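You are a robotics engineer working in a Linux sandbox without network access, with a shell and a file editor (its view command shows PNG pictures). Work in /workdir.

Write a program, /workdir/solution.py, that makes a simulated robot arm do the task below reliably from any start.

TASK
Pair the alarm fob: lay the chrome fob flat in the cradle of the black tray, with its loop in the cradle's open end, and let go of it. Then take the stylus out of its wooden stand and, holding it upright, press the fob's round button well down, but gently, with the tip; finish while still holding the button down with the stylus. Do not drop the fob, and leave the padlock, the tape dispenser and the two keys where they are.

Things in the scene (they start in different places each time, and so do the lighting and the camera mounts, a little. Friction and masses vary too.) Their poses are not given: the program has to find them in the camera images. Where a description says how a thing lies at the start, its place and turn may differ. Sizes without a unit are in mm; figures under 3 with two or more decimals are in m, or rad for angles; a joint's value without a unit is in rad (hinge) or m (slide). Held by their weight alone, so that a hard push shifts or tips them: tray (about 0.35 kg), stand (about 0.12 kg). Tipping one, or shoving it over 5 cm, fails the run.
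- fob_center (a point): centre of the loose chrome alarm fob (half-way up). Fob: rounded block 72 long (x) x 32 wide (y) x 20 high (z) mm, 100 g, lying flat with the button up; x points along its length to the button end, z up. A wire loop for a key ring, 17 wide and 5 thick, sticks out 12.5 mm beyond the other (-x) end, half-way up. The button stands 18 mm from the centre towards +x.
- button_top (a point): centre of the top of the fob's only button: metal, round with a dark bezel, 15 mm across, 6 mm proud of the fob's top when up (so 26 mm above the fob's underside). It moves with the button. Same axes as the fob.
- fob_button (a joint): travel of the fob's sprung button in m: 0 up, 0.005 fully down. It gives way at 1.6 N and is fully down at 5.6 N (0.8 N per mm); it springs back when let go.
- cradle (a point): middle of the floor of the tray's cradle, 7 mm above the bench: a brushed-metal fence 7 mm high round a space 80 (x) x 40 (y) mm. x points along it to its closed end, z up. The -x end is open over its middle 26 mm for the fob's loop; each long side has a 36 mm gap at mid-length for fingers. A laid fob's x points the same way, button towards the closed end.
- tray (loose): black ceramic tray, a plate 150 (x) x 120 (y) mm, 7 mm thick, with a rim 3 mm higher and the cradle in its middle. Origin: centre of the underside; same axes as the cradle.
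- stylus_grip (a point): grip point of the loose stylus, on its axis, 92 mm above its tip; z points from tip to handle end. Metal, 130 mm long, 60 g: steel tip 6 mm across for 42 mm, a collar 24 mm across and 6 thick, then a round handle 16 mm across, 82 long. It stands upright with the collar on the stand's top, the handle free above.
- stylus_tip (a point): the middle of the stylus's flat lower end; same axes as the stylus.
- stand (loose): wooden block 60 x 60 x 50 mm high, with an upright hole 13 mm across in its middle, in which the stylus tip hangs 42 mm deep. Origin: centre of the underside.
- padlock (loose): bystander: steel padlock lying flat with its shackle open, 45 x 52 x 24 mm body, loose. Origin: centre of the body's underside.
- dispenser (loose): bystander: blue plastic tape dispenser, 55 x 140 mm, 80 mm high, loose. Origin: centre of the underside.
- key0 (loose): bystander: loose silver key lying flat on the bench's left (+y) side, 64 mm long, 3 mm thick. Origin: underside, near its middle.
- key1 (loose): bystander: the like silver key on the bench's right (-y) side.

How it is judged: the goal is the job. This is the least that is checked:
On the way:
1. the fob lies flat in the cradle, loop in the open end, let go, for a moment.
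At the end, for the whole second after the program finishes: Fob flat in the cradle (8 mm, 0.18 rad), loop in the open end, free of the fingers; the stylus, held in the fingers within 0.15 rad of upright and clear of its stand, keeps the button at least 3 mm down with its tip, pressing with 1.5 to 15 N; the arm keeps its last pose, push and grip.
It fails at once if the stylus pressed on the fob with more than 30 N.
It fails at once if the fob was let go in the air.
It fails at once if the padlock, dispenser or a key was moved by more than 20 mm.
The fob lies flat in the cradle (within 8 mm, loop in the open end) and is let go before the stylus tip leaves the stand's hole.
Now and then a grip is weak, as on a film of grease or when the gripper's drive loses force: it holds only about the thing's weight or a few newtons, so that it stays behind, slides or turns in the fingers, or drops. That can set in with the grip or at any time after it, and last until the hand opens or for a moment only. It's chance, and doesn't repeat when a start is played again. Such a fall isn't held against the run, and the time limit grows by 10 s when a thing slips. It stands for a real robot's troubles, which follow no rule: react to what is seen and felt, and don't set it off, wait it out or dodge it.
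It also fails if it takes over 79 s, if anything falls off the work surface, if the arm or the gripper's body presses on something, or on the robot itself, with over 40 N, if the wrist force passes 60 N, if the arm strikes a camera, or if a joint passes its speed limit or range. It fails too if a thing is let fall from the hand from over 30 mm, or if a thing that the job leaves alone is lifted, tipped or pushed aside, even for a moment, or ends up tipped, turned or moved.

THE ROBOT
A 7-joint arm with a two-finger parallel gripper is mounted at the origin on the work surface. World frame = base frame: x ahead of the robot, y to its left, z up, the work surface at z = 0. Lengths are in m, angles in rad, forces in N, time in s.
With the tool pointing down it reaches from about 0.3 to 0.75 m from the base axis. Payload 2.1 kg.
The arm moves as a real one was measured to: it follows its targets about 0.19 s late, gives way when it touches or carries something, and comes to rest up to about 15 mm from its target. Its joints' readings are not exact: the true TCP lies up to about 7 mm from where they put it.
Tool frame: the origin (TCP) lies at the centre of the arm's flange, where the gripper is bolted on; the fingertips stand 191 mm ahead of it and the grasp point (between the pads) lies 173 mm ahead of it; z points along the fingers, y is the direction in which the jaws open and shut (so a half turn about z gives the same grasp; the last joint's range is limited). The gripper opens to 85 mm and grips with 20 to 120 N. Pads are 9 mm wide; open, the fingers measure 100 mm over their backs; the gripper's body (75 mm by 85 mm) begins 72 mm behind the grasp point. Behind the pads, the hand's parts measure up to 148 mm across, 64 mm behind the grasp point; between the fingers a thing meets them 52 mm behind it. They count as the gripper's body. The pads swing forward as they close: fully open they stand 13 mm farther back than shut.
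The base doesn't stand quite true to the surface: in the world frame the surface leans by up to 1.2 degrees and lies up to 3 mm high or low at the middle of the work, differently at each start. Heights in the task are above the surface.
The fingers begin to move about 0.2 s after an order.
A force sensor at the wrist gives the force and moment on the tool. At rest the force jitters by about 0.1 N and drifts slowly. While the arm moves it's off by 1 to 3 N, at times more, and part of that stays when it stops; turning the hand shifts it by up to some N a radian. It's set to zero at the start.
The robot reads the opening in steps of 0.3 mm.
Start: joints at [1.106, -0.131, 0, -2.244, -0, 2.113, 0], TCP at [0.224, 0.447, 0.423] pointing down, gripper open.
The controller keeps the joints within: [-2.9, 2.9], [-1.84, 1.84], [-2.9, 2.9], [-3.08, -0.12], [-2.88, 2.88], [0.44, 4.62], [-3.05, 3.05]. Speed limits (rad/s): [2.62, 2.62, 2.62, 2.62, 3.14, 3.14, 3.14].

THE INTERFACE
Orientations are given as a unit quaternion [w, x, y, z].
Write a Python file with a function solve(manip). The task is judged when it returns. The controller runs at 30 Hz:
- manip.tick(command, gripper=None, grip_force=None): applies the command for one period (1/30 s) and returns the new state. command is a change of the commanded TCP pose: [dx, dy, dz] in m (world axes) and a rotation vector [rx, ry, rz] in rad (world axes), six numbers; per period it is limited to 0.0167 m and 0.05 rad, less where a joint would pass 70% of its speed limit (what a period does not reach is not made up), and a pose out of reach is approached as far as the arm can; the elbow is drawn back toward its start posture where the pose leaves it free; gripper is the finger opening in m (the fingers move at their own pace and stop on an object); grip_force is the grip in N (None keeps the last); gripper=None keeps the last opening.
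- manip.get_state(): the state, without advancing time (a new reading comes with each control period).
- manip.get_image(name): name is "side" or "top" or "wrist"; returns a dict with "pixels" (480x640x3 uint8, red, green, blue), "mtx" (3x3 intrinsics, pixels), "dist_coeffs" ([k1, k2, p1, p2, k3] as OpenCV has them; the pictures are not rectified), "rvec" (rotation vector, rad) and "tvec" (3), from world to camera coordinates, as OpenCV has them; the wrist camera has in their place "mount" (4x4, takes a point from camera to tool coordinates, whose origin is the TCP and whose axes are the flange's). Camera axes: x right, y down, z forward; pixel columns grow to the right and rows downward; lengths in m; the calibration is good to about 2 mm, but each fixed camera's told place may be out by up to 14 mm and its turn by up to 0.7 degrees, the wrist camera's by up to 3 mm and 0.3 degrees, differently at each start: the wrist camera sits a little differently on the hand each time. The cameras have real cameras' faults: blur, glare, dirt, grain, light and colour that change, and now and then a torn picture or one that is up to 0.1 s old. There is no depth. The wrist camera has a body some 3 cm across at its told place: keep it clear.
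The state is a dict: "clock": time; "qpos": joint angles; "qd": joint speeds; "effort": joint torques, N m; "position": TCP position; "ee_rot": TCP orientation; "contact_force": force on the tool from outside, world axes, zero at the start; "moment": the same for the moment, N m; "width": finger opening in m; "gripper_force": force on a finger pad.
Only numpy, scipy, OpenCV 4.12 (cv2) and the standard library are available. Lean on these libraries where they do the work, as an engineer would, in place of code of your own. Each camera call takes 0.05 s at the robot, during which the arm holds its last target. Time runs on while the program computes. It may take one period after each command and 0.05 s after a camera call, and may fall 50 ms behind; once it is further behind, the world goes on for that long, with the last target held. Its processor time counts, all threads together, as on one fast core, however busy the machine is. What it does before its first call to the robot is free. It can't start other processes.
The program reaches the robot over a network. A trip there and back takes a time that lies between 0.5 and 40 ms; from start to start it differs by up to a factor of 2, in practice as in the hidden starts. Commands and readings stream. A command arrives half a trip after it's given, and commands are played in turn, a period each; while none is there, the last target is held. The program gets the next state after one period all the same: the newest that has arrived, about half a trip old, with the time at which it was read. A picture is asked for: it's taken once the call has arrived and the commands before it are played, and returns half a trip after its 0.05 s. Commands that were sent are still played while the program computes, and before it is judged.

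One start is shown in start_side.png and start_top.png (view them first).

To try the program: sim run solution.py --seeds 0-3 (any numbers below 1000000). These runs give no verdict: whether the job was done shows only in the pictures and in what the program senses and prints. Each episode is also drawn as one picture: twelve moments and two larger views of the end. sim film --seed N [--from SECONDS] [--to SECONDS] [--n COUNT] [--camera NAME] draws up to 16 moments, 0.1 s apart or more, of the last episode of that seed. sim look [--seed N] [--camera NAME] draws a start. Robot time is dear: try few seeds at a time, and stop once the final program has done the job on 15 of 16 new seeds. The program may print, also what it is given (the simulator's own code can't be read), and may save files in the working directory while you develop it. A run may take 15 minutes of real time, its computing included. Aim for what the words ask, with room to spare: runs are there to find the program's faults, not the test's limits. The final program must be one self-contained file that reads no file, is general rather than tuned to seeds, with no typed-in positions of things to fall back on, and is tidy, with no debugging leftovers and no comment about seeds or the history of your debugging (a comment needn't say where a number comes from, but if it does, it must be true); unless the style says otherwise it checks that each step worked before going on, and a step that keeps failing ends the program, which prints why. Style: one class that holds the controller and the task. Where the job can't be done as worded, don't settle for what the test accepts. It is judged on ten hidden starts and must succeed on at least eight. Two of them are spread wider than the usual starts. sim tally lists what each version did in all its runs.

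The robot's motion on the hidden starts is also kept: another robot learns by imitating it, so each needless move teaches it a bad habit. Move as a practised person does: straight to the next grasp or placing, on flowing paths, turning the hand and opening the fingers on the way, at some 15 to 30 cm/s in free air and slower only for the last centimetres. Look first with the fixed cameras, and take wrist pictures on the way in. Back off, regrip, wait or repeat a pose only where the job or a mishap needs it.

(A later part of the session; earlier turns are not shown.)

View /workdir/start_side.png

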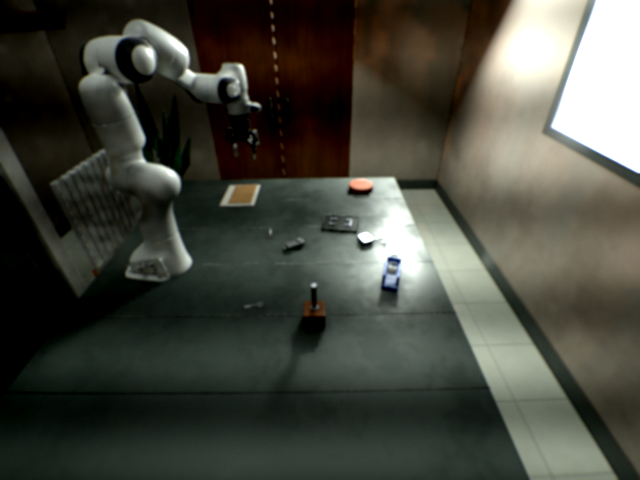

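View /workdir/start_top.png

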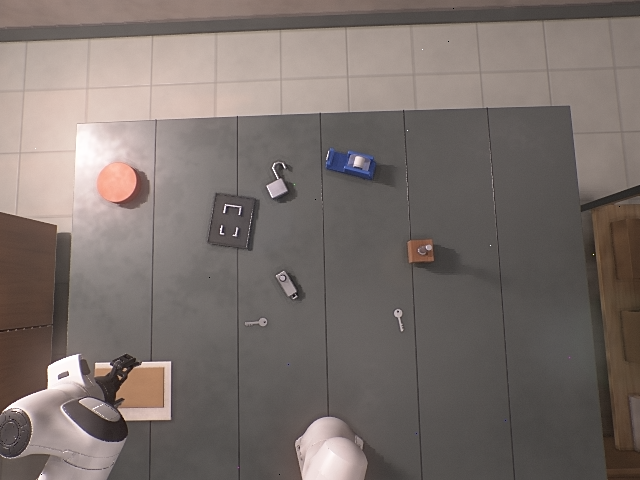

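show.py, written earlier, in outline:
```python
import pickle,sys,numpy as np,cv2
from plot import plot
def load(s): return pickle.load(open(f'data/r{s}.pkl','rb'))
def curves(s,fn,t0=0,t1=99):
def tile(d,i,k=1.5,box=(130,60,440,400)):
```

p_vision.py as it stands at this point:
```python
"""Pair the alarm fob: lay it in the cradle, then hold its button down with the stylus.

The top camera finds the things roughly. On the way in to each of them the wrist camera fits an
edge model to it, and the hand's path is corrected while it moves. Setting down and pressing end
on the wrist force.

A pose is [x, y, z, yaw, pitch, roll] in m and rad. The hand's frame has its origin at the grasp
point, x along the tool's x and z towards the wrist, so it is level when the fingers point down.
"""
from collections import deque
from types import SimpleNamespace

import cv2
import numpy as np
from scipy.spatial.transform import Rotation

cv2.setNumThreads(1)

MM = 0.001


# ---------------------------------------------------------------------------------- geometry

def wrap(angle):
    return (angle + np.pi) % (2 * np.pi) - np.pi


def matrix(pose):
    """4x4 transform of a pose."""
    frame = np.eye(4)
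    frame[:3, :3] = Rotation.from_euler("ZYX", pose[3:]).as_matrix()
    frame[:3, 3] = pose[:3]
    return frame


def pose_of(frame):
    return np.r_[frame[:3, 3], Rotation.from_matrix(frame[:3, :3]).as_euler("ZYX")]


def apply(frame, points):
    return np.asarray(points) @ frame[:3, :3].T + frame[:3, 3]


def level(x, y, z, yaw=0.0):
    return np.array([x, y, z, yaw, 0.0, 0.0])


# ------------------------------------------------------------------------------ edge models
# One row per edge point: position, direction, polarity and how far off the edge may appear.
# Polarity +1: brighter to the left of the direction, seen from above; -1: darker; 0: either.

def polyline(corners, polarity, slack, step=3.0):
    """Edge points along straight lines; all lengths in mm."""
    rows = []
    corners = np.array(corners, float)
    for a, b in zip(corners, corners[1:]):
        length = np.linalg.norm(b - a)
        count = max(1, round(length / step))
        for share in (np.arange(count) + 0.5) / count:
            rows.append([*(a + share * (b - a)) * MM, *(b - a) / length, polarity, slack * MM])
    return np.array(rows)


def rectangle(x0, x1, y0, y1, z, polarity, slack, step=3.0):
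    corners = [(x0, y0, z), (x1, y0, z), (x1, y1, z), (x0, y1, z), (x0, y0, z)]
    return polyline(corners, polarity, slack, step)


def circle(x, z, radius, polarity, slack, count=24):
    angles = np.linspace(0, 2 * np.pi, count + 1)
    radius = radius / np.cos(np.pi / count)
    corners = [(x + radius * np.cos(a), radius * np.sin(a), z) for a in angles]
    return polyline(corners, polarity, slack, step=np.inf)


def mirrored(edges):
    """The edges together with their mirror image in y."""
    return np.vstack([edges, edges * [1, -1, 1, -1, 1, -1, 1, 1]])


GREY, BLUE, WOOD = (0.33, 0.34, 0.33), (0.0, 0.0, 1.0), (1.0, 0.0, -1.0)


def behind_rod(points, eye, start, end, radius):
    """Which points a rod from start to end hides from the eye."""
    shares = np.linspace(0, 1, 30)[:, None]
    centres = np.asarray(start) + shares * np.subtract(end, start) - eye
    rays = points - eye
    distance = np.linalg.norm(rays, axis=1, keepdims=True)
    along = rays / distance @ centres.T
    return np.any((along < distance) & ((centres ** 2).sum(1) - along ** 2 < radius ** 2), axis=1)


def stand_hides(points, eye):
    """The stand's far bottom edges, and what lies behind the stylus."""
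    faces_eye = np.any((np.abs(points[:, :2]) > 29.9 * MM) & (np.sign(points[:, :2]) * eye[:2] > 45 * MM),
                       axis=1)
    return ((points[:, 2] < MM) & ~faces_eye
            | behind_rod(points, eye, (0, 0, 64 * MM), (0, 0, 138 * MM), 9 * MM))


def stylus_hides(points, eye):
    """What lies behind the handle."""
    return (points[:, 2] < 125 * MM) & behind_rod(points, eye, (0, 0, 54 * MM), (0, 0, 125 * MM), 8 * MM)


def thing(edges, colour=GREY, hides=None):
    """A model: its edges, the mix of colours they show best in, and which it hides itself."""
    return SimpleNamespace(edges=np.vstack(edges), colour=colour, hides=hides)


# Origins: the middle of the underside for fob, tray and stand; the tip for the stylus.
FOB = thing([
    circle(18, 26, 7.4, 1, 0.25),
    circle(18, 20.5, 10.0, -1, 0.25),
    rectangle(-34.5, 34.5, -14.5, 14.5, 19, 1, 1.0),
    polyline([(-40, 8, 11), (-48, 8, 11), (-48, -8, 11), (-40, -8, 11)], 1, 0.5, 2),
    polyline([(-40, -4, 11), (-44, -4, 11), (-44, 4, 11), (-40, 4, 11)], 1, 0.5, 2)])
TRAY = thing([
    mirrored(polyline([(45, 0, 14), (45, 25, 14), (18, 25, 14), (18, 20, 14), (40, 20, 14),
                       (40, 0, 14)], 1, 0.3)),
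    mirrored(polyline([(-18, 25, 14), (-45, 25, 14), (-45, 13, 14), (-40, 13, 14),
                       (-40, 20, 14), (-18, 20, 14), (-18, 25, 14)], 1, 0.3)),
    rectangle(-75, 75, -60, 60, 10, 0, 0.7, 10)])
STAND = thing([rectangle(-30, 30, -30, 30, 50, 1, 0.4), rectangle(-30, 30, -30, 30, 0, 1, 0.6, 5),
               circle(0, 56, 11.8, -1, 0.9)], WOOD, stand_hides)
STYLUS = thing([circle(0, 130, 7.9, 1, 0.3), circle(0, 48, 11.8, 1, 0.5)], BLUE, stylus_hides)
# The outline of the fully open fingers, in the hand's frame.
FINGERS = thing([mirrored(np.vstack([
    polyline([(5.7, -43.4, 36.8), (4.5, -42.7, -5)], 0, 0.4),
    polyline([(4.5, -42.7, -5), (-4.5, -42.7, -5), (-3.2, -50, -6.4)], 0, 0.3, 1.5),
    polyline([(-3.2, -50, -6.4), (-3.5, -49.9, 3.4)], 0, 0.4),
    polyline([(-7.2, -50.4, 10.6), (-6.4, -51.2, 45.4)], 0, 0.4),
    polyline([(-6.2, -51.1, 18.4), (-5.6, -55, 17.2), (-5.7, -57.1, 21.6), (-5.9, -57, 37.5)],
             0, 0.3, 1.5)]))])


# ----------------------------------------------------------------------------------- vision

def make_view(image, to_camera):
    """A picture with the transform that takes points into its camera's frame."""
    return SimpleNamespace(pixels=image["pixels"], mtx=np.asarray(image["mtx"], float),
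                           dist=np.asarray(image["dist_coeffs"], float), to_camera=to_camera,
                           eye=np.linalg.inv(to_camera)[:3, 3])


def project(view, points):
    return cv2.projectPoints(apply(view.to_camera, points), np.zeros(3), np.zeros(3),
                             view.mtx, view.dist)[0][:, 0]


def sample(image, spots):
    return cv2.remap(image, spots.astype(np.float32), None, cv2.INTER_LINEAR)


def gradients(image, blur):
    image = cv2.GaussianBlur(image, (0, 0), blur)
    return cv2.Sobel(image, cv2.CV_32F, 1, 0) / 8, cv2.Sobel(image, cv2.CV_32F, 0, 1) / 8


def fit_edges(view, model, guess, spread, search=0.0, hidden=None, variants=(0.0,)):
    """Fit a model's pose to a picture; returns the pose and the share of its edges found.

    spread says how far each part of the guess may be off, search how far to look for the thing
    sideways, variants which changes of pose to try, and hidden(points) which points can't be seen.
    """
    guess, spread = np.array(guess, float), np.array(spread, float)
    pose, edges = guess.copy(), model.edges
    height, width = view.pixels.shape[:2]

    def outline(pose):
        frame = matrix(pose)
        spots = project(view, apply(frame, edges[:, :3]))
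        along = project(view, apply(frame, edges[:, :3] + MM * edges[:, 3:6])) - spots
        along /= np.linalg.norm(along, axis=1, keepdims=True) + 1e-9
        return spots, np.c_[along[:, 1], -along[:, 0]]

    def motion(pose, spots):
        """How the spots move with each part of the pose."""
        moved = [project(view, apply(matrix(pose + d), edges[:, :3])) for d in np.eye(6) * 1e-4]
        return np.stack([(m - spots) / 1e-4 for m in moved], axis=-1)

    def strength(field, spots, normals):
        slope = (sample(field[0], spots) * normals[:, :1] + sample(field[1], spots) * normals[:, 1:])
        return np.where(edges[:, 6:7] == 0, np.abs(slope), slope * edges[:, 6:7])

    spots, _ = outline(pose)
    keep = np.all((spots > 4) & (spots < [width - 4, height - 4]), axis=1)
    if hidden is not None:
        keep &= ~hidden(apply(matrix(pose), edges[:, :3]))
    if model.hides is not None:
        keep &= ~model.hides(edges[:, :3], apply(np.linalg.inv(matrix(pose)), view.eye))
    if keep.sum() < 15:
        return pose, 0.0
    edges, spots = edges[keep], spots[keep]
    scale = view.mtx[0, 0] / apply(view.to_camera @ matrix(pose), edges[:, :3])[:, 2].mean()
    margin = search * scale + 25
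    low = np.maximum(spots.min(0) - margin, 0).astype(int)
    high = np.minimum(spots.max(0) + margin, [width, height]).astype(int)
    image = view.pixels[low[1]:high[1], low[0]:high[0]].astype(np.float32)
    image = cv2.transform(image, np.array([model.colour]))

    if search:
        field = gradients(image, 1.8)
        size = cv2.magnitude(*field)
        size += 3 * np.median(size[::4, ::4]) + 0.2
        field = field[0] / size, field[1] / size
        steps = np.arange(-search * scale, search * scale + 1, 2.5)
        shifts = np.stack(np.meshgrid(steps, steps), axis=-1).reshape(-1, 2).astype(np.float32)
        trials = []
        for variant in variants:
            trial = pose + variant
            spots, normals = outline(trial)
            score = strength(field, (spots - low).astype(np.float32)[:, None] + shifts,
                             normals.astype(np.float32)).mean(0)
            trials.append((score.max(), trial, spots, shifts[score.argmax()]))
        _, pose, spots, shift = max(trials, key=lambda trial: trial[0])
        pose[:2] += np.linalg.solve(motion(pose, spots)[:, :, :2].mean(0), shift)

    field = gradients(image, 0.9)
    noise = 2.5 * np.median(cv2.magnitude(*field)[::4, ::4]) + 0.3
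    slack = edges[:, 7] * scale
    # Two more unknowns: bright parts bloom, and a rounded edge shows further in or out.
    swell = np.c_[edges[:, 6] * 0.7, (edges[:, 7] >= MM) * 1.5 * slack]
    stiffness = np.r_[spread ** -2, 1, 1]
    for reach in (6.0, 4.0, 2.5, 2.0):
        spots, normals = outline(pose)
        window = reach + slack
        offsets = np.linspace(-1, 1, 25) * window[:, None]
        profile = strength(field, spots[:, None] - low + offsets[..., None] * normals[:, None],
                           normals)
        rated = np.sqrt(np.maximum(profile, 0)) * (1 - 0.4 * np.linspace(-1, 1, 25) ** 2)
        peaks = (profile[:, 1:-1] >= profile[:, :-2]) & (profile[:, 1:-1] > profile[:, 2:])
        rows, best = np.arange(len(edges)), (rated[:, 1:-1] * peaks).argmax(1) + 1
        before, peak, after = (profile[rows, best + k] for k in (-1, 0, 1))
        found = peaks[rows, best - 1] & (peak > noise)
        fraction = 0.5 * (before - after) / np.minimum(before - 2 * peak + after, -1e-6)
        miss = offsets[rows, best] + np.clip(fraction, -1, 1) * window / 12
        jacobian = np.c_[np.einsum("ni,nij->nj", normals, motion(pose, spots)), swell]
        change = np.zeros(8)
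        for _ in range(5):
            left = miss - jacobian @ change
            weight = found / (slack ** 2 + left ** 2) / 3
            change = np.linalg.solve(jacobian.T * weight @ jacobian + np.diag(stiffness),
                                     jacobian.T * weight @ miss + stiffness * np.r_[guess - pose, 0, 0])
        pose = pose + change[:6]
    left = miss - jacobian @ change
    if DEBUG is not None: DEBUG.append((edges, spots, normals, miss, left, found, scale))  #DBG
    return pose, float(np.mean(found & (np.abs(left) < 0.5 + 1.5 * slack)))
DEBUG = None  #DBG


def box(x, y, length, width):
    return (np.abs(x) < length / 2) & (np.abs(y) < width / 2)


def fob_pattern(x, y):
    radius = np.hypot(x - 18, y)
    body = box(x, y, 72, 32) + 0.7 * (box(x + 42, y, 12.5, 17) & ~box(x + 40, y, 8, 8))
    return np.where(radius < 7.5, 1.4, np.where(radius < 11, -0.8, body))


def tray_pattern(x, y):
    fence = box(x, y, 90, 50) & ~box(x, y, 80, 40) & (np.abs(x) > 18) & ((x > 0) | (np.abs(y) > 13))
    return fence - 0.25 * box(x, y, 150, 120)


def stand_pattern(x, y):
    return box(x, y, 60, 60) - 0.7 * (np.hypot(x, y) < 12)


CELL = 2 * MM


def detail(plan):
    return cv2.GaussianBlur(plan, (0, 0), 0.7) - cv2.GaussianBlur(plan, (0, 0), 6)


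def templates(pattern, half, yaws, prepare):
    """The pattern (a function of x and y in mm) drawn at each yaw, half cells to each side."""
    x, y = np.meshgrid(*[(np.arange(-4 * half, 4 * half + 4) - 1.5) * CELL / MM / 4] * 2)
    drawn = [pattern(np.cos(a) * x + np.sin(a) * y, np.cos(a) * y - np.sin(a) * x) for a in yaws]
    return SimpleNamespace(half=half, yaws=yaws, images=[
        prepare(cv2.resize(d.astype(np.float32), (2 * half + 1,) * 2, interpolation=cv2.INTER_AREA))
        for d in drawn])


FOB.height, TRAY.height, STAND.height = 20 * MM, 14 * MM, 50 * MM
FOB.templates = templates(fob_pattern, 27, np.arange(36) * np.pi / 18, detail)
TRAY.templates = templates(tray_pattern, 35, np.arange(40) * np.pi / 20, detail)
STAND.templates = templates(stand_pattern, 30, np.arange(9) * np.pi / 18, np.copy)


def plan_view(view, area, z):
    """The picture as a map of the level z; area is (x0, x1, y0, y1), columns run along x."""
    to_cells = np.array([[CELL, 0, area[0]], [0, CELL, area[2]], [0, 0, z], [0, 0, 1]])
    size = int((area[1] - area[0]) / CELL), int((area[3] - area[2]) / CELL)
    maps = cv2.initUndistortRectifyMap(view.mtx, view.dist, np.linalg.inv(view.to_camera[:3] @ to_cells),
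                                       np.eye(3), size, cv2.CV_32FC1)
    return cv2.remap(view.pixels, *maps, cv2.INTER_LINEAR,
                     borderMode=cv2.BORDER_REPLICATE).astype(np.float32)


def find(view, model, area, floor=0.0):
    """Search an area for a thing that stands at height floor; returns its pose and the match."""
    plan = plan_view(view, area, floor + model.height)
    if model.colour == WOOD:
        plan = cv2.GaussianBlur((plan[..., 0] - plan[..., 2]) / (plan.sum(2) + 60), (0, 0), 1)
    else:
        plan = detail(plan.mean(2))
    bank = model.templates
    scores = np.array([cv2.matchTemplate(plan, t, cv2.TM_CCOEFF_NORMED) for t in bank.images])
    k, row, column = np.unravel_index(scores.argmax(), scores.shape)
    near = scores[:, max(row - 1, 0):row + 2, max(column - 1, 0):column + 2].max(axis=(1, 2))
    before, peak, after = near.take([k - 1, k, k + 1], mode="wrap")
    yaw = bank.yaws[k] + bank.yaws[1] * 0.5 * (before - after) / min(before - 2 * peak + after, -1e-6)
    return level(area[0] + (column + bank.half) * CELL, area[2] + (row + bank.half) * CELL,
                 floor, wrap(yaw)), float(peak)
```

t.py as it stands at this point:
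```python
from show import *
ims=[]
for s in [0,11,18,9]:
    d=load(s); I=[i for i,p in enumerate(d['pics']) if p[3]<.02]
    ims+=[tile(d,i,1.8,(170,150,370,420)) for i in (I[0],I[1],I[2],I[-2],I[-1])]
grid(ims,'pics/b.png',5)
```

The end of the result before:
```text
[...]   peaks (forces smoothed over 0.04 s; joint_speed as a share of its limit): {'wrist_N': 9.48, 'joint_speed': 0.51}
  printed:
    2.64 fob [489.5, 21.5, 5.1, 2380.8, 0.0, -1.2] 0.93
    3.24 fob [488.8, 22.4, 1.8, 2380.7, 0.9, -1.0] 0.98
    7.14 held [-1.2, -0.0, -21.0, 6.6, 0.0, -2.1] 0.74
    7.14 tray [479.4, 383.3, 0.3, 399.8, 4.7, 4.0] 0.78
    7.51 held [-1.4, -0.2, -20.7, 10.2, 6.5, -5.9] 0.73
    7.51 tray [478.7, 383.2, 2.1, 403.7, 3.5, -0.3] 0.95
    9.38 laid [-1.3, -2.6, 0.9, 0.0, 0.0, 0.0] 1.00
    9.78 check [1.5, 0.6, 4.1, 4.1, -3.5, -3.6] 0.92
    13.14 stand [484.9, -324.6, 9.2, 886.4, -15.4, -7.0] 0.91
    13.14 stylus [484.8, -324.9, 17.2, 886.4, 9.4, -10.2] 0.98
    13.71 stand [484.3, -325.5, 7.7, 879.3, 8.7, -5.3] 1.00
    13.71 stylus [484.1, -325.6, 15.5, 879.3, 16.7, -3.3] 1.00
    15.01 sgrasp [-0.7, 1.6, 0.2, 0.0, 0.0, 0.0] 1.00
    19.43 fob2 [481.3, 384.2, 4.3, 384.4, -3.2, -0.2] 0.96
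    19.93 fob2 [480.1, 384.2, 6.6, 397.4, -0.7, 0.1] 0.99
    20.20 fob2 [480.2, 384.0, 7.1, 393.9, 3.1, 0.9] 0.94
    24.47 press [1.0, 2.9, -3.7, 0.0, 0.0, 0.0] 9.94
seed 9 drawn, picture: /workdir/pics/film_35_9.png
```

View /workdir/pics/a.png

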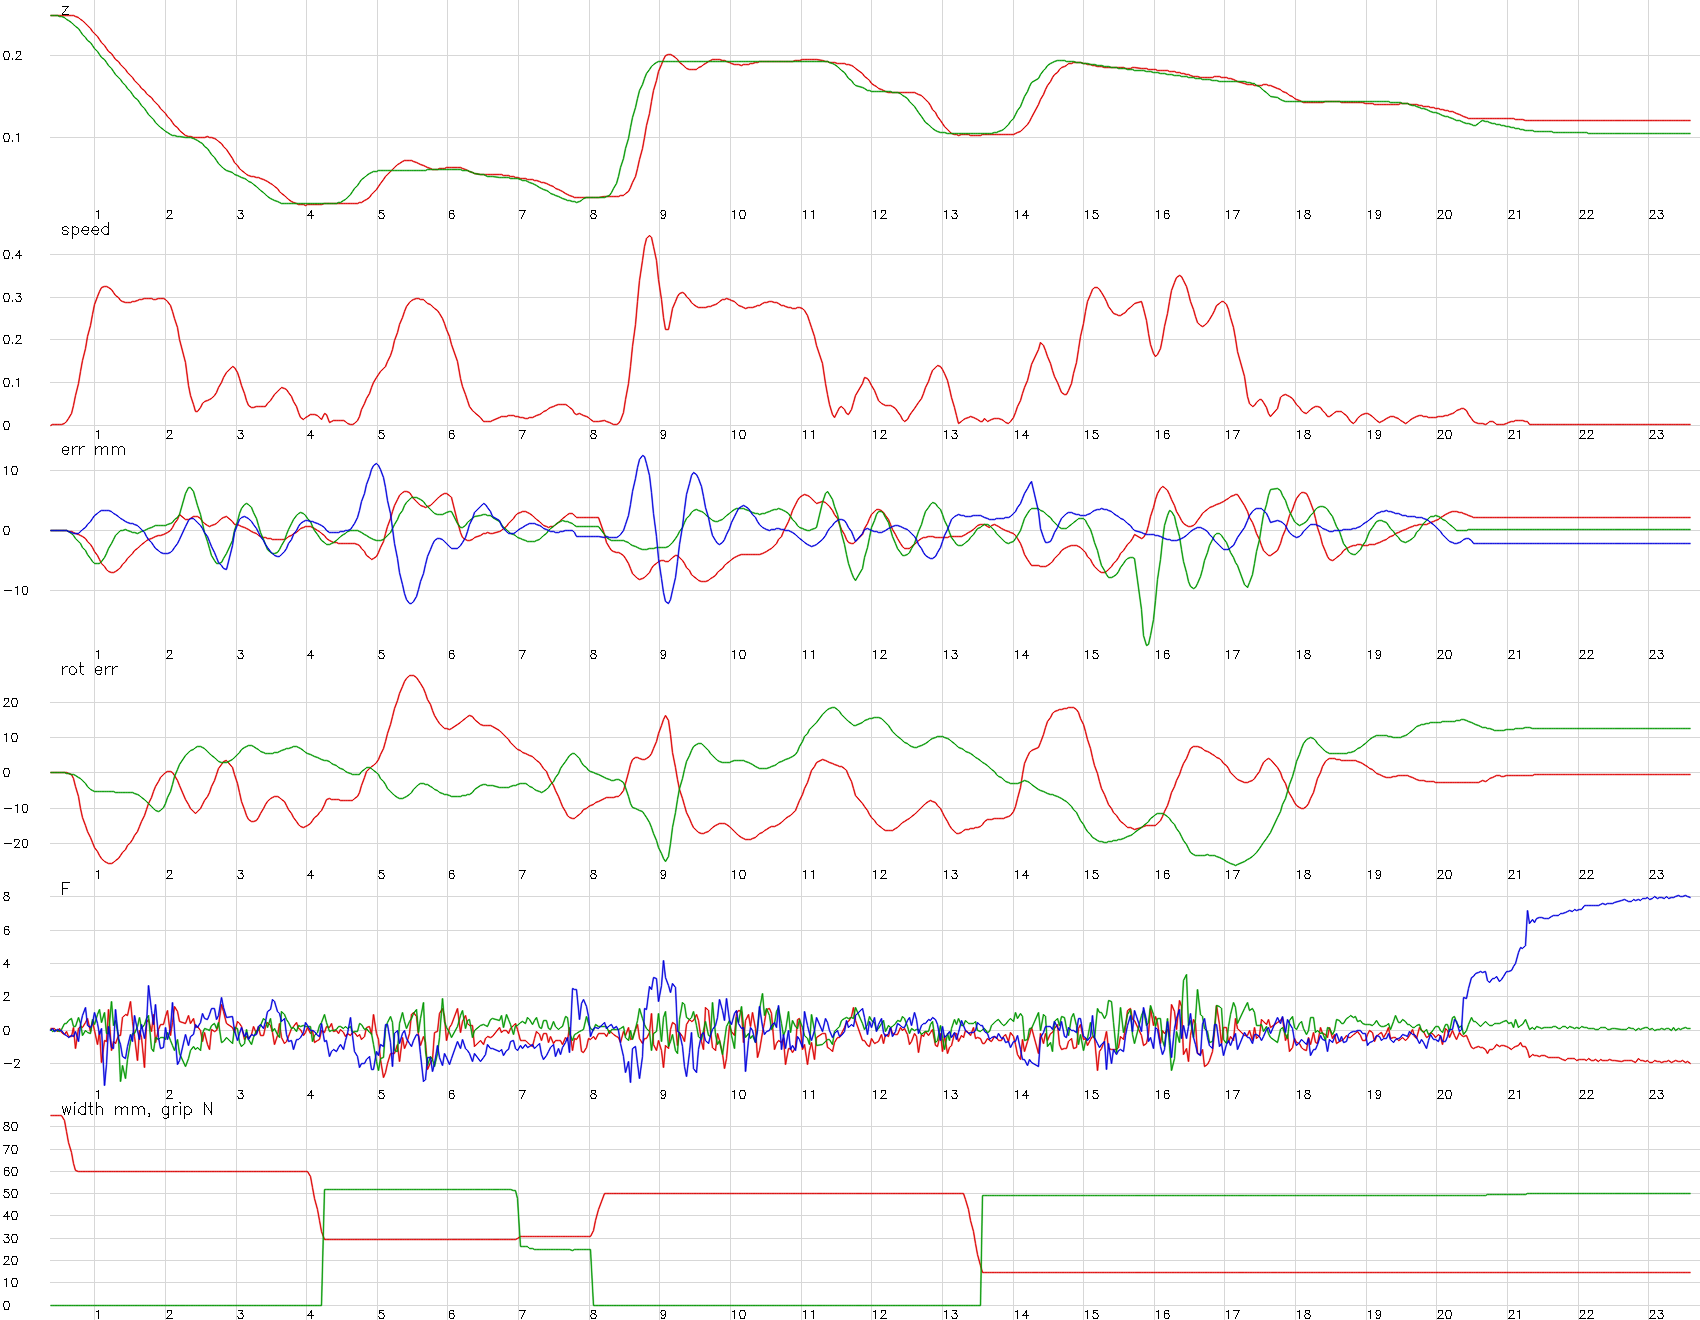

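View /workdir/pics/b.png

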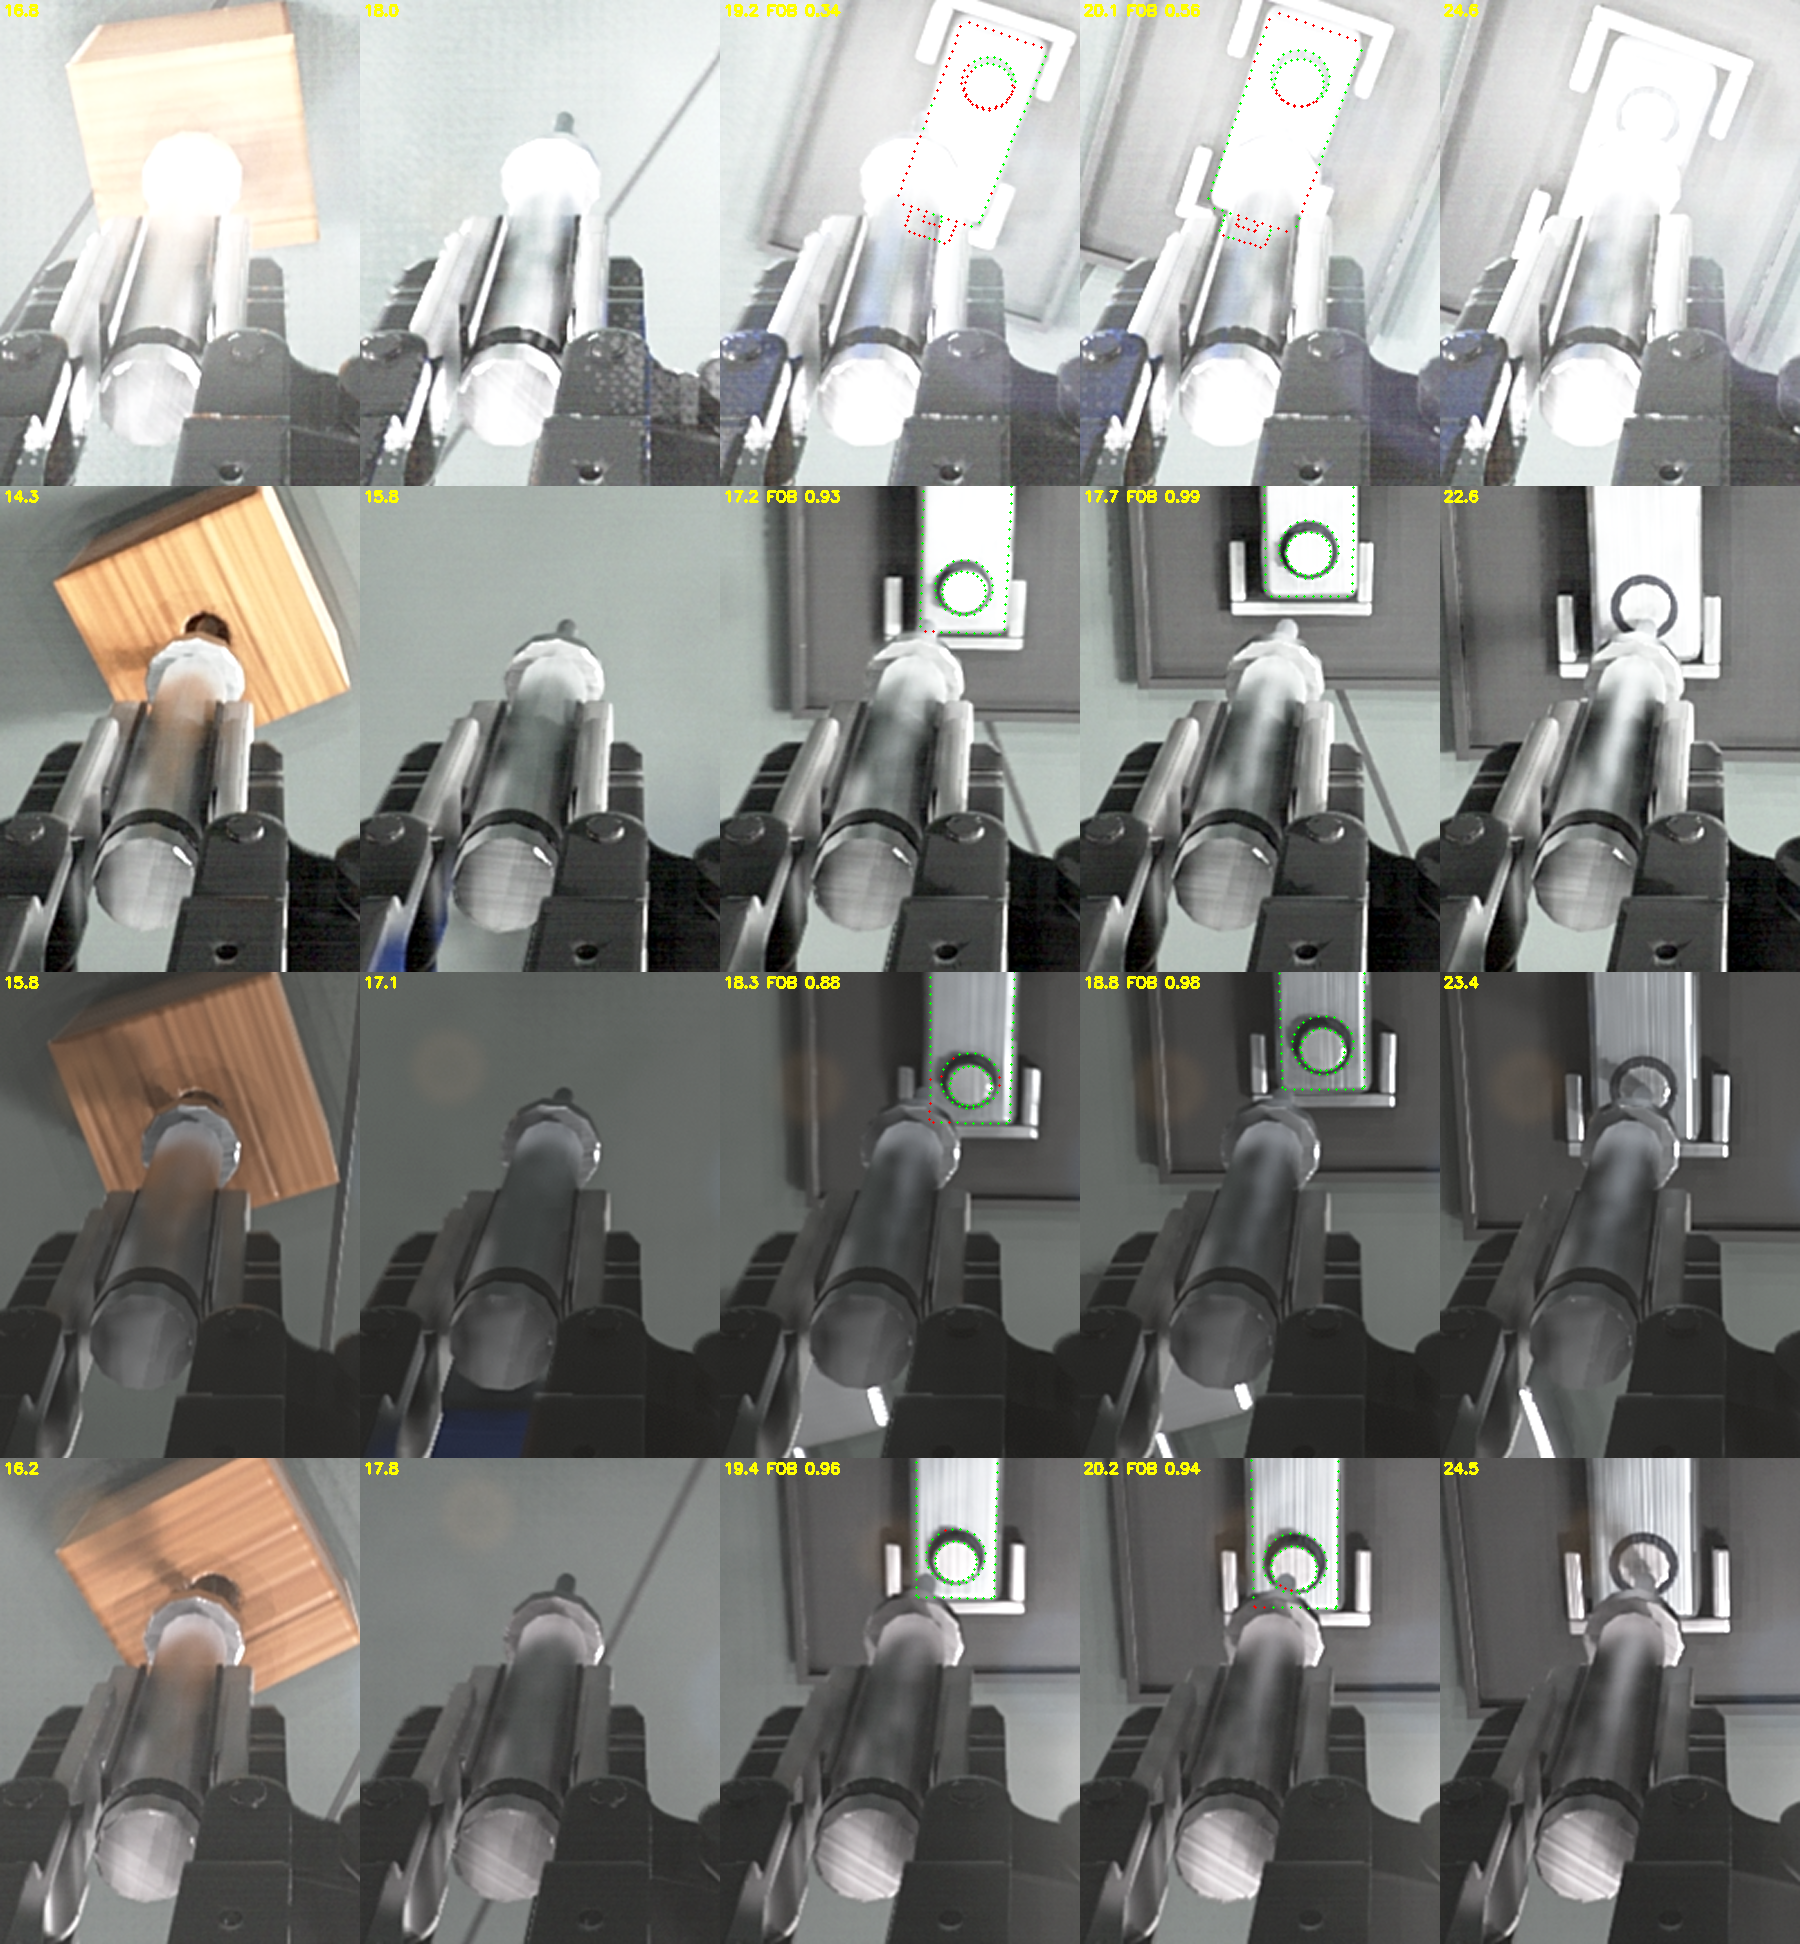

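```bash
cd /workdir; python3 - <<'E'
s=open('p_vision.py').read()
s=s.replace('''def circle(x, z, radius, polarity, slack, count=24):
    angles = np.linspace(0, 2 * np.pi, count + 1)
    radius = radius / np.cos(np.pi / count)
''','''def circle(x, z, radius, polarity, slack, count=24, span=2 * np.pi):
    """A level circle, or the arc of it that faces the wrist camera in the hand's frame."""
    angles = np.pi + 0.23 + np.linspace(-span / 2, span / 2, count + 1)
    radius = radius / np.cos(span / count / 2)
''')
s=s.replace('''GREY, BLUE, WOOD = (0.33, 0.34, 0.33), (0.0, 0.0, 1.0), (1.0, 0.0, -1.0)
''','''def grey(pixels):
    return cv2.cvtColor(pixels, cv2.COLOR_RGB2GRAY)


def blue(pixels):
    return pixels[..., 2].copy()


def woodiness(pixels):
    red, blue_part = pixels[..., 0], pixels[..., 2]
    return 255 * (red - blue_part) / (red + blue_part + 30)
''')
s=s.replace("colour=GREY","colour=grey").replace("BLUE,","blue,").replace("model.colour == WOOD","model.colour is woodiness").replace("WOOD,","woodiness,")
s=s.replace('''    image = view.pixels[low[1]:high[1], low[0]:high[0]].astype(np.float32)
    image = cv2.transform(image, np.array([model.colour]))
''','''    image = model.colour(view.pixels[low[1]:high[1], low[0]:high[0]].astype(np.float32))
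''')
a=s.index("def stand_hides"); b=s.index("def stylus_hides")
s=s[:a]+'''def stand_hides(points, eye):
    """All but the stand's outline against the bench, and what lies behind the stylus."""
    on_side = np.abs(points[:, :2]) > 29.9 * MM
    faces_eye = np.any(on_side & (np.sign(points[:, :2]) * eye[:2] > 30 * MM), axis=1)
    return ((faces_eye == (points[:, 2] > MM))
            | behind_rod(points, eye, (0, 0, 64 * MM), (0, 0, 138 * MM), 9 * MM))


'''+s[b:]
s=s.replace("rectangle(-30, 30, -30, 30, 0, 1, 0.6, 5)","rectangle(-30, 30, -30, 30, 0, 1, 0.5)")
s=s.replace("# The outline of the fully",'''# The stylus between the fingers as the wrist camera sees it; origin at the grip point.
HELD_STYLUS = thing([
    circle(0, 38, 7.8, 1, 0.3, 14, 4.2),
    circle(0, 34, 8.1, 1, 0.4, 8, 2.0),
    circle(0, 30, 8.1, -1, 0.4, 8, 2.0),
    circle(0, -44, 11.8, 0, 0.5, 16, 3.8),
    circle(0, -50, 11.8, 0, 0.5, 12, 2.6),
    circle(0, -92, 3.0, 0, 0.3, 8, 3.0),
    polyline([(0.7, -3, -92), (0.7, -3, -80)], 0, 0.3),
    polyline([(-0.7, 3, -92), (-0.7, 3, -80)], 0, 0.3)])
# The outline of the fully''')
open('p_vision.py','w').write(s)
E
cat > t.py <<'E'
import p_vision as V
from p_vision import *
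from show import *
np.set_printoptions(precision=1,suppress=True,linewidth=200)
ims=[];im2=[]
for s in [0,11,18,9,2]:
    d=load(s); F=[f for f in d['fits'] if f['name']=='STAND']; d['fits']=[]
    for f in F:
        V.DEBUG=[]; v=d['pics'][f['pic']][1][0]; r=fit_edges(v,STAND,level(*f['guess'][:2],.003,f['guess'][3]),(0.02, 0.02, 0.01, 0.1, 0.012, 0.012),.025,variants=[level(0,0,0,a) for a in(-.06,0,.06)])
        r2=fit_edges(v,STYLUS,r[0]+level(0,0,.008),(0.002, 0.002, 0.001, 1e-4, 0.015, 0.015),.003)
        print(s,r[0]*1e3,round(r[1],2),r2[0]*1e3,round(r2[1],2)); d['fits'].append(dict(pic=f['pic'],name='',dbg=V.DEBUG,r=r))
    ims.append(tile(d,f['pic'],1.8,(190,80,390,350)))
    I=[i for i,p in enumerate(d['pics']) if p[3]<.02]
    for i in I:
        V.DEBUG=[]; r=fit_edges(d['pics'][i][1][1],HELD_STYLUS,np.zeros(6),(.002,.001,.01,1e-4,.05,.01),.002,variants=[level(0,0,z) for z in (-.009,-.006,-.003,0,.003,.006,.009)])
        print('   ',r[0]*1e3,round(r[1],2),apply(matrix(r[0]),(0,0,-.092))*1e3); d['fits'].append(dict(pic=i,name='',dbg=V.DEBUG,r=r))
    im2+=[[tile(d,i,1.8,(170,150,370,420)) for i in (I[0],I[-2])]]
grid(ims+[a[0] for a in im2]+[a[1] for a in im2],'pics/b.png',5)
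E
python3 t.py
```

View /workdir/pics/b.png

```text
0 [613.6 240.   18.2 706.7  -9.6  14.4] 0.98 [613.7 240.   26.2 706.7  -6.2  21. ] 1.0
0 [612.1 240.3  13.3 705.9  -4.7  12.8] 1.0 [612.5 240.1  21.4 705.9  -4.4  15.7] 0.95
    [-0.2 -0.1  0.8 -0.   9.6  1.6] 0.35 [ -1.1   0.1 -91.2]
    [-0.3 -0.2  0.9  0.   9.  -0.8] 0.74 [ -1.2  -0.2 -91.1]
    [ 0.1 -0.3 -0.2  0.  15.8 -4.2] 0.42 [ -1.3  -0.7 -92.2]
    [ 0.6 -0.   0.1 -0.   0.1 -1.6] 0.31 [  0.6  -0.2 -91.9]
    [-0.1 -0.3 -0.5  0.  24.5 -1. ] 0.39 [ -2.3  -0.4 -92.5]
    [-0.7 -0.6 -0.6  0.  42.2 -5.1] 0.35 [ -4.6  -1.1 -92.5]
    [ 1.1  0.  -0.7 -0.  -0.8 -1.6] 0.27 [  1.2  -0.1 -92.7]
11 [ 494.5 -347.3    7.8   47.6  -14.2    7.2] 1.0 [ 494.2 -347.2   15.6   47.6  -19.2  -16.2] 1.0
11 [ 494.7 -347.8    6.4   49.1  -16.     8.6] 1.0 [ 494.4 -348.2   14.2   49.1  -18.   -13.8] 1.0
    [  1.7   0.4  -0.1  -0.  -30.6   2.9] 0.74 [  4.5   0.7 -92.1]
    [  1.9   0.6   6.8   0.  -18.2   0.9] 0.69 [  3.6   0.7 -85.2]
    [ 1.4  0.4 -1.5  0.   0.8  4.5] 0.51 [  1.3   0.8 -93.5]
    [ 1.   0.9  6.6 -0.  -8.5  1.8] 0.47 [  1.8   1.1 -85.4]
    [  1.    1.    7.   -0.  -15.1   2.7] 0.42 [  2.4   1.2 -85. ]
18 [ 488.9 -296.6    8.   385.4   -6.5   -2.9] 0.99 [ 488.6 -296.5   15.7  385.4  -19.   -15.4] 1.0
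18 [ 488.9 -298.1    6.   385.1   -9.3   -1. ] 1.0 [ 488.6 -298.    13.7  385.1  -18.6  -12.7] 1.0
18 [ 490.2 -298.4    3.7  380.1   -5.2   -6.8] 1.0 [ 489.6 -298.1   11.3  380.1  -15.8  -12.5] 1.0
    [ -0.9  -0.1  -6.3  -0.  -17.2  -0. ] 0.66 [  0.7  -0.1 -98.2]
    [ -1.7   0.1  -3.8   0.  -32.3  -2.1] 0.82 [  1.3  -0.1 -95.8]
    [ -0.7   0.3  -6.3   0.  -21.8  10.2] 0.55 [  1.3   1.3 -98.3]
    [ -1.2  -0.1  -5.1  -0.  -27.9  -2.5] 0.64 [  1.4  -0.3 -97.1]
    [ -1.3  -0.2  -5.1  -0.  -20.6  -3.2] 0.73 [  0.6  -0.5 -97.1]
9 [ 485.6 -324.1    7.6  892.    -8.2    0.3] 0.98 [ 485.  -324.9   15.6  892.    11.5   -7.1] 0.95
9 [ 484.  -325.6    8.7  878.3   10.1   -8.2] 1.0 [ 483.9 -325.6   16.5  878.3   15.5   -4.5] 1.0
    [ 1.6  0.6  0.5  0.  -6.   1.5] 0.7 [  2.1   0.7 -91.5]
    [ 1.8  0.4 -0.1  0.  -3.3 -4.3] 0.84 [  2.1  -0.  -92.1]
    [ 1.9  0.3 -0.3 -0.  -2.4 -4.6] 0.76 [  2.1  -0.1 -92.3]
    [ 0.3 -0.1  2.6 -0.  -6.6  1.1] 0.66 [  0.9   0.  -89.4]
    [ -0.1   0.1   3.6  -0.  -13.6   0.3] 0.72 [  1.1   0.1 -88.3]
    [-0.   0.   3.3 -0.  -8.9  0.6] 0.66 [  0.8   0.1 -88.7]
2 [534.3 271.2   8.8 871.7  -0.5  -6.4] 1.0 [534.7 272.2  16.7 871.7 -24.5  -2. ] 0.98
2 [533.7 270.5   6.2 877.1  -2.4  -3.3] 1.0 [533.8 271.2  14.2 877.1 -19.4   0.9] 1.0
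    [  0.7  -0.    2.6  -0.  -12.1  -0.5] 0.54 [  1.8  -0.1 -89.4]
    [ 0.5 -0.1  0.5 -0.  43.1  2.7] 0.65 [ -3.5   0.2 -91.4]
    [ 0.1  0.   1.5 -0.  37.6  1.8] 0.76 [ -3.4   0.2 -90.5]
    [-0.5  0.3  2.8 -0.  29.6  2.5] 0.77 [ -3.2   0.5 -89.1]
    [ 0.8  0.   1.5 -0.  60.5  4.6] 0.7 [ -4.8   0.5 -90.3]
```

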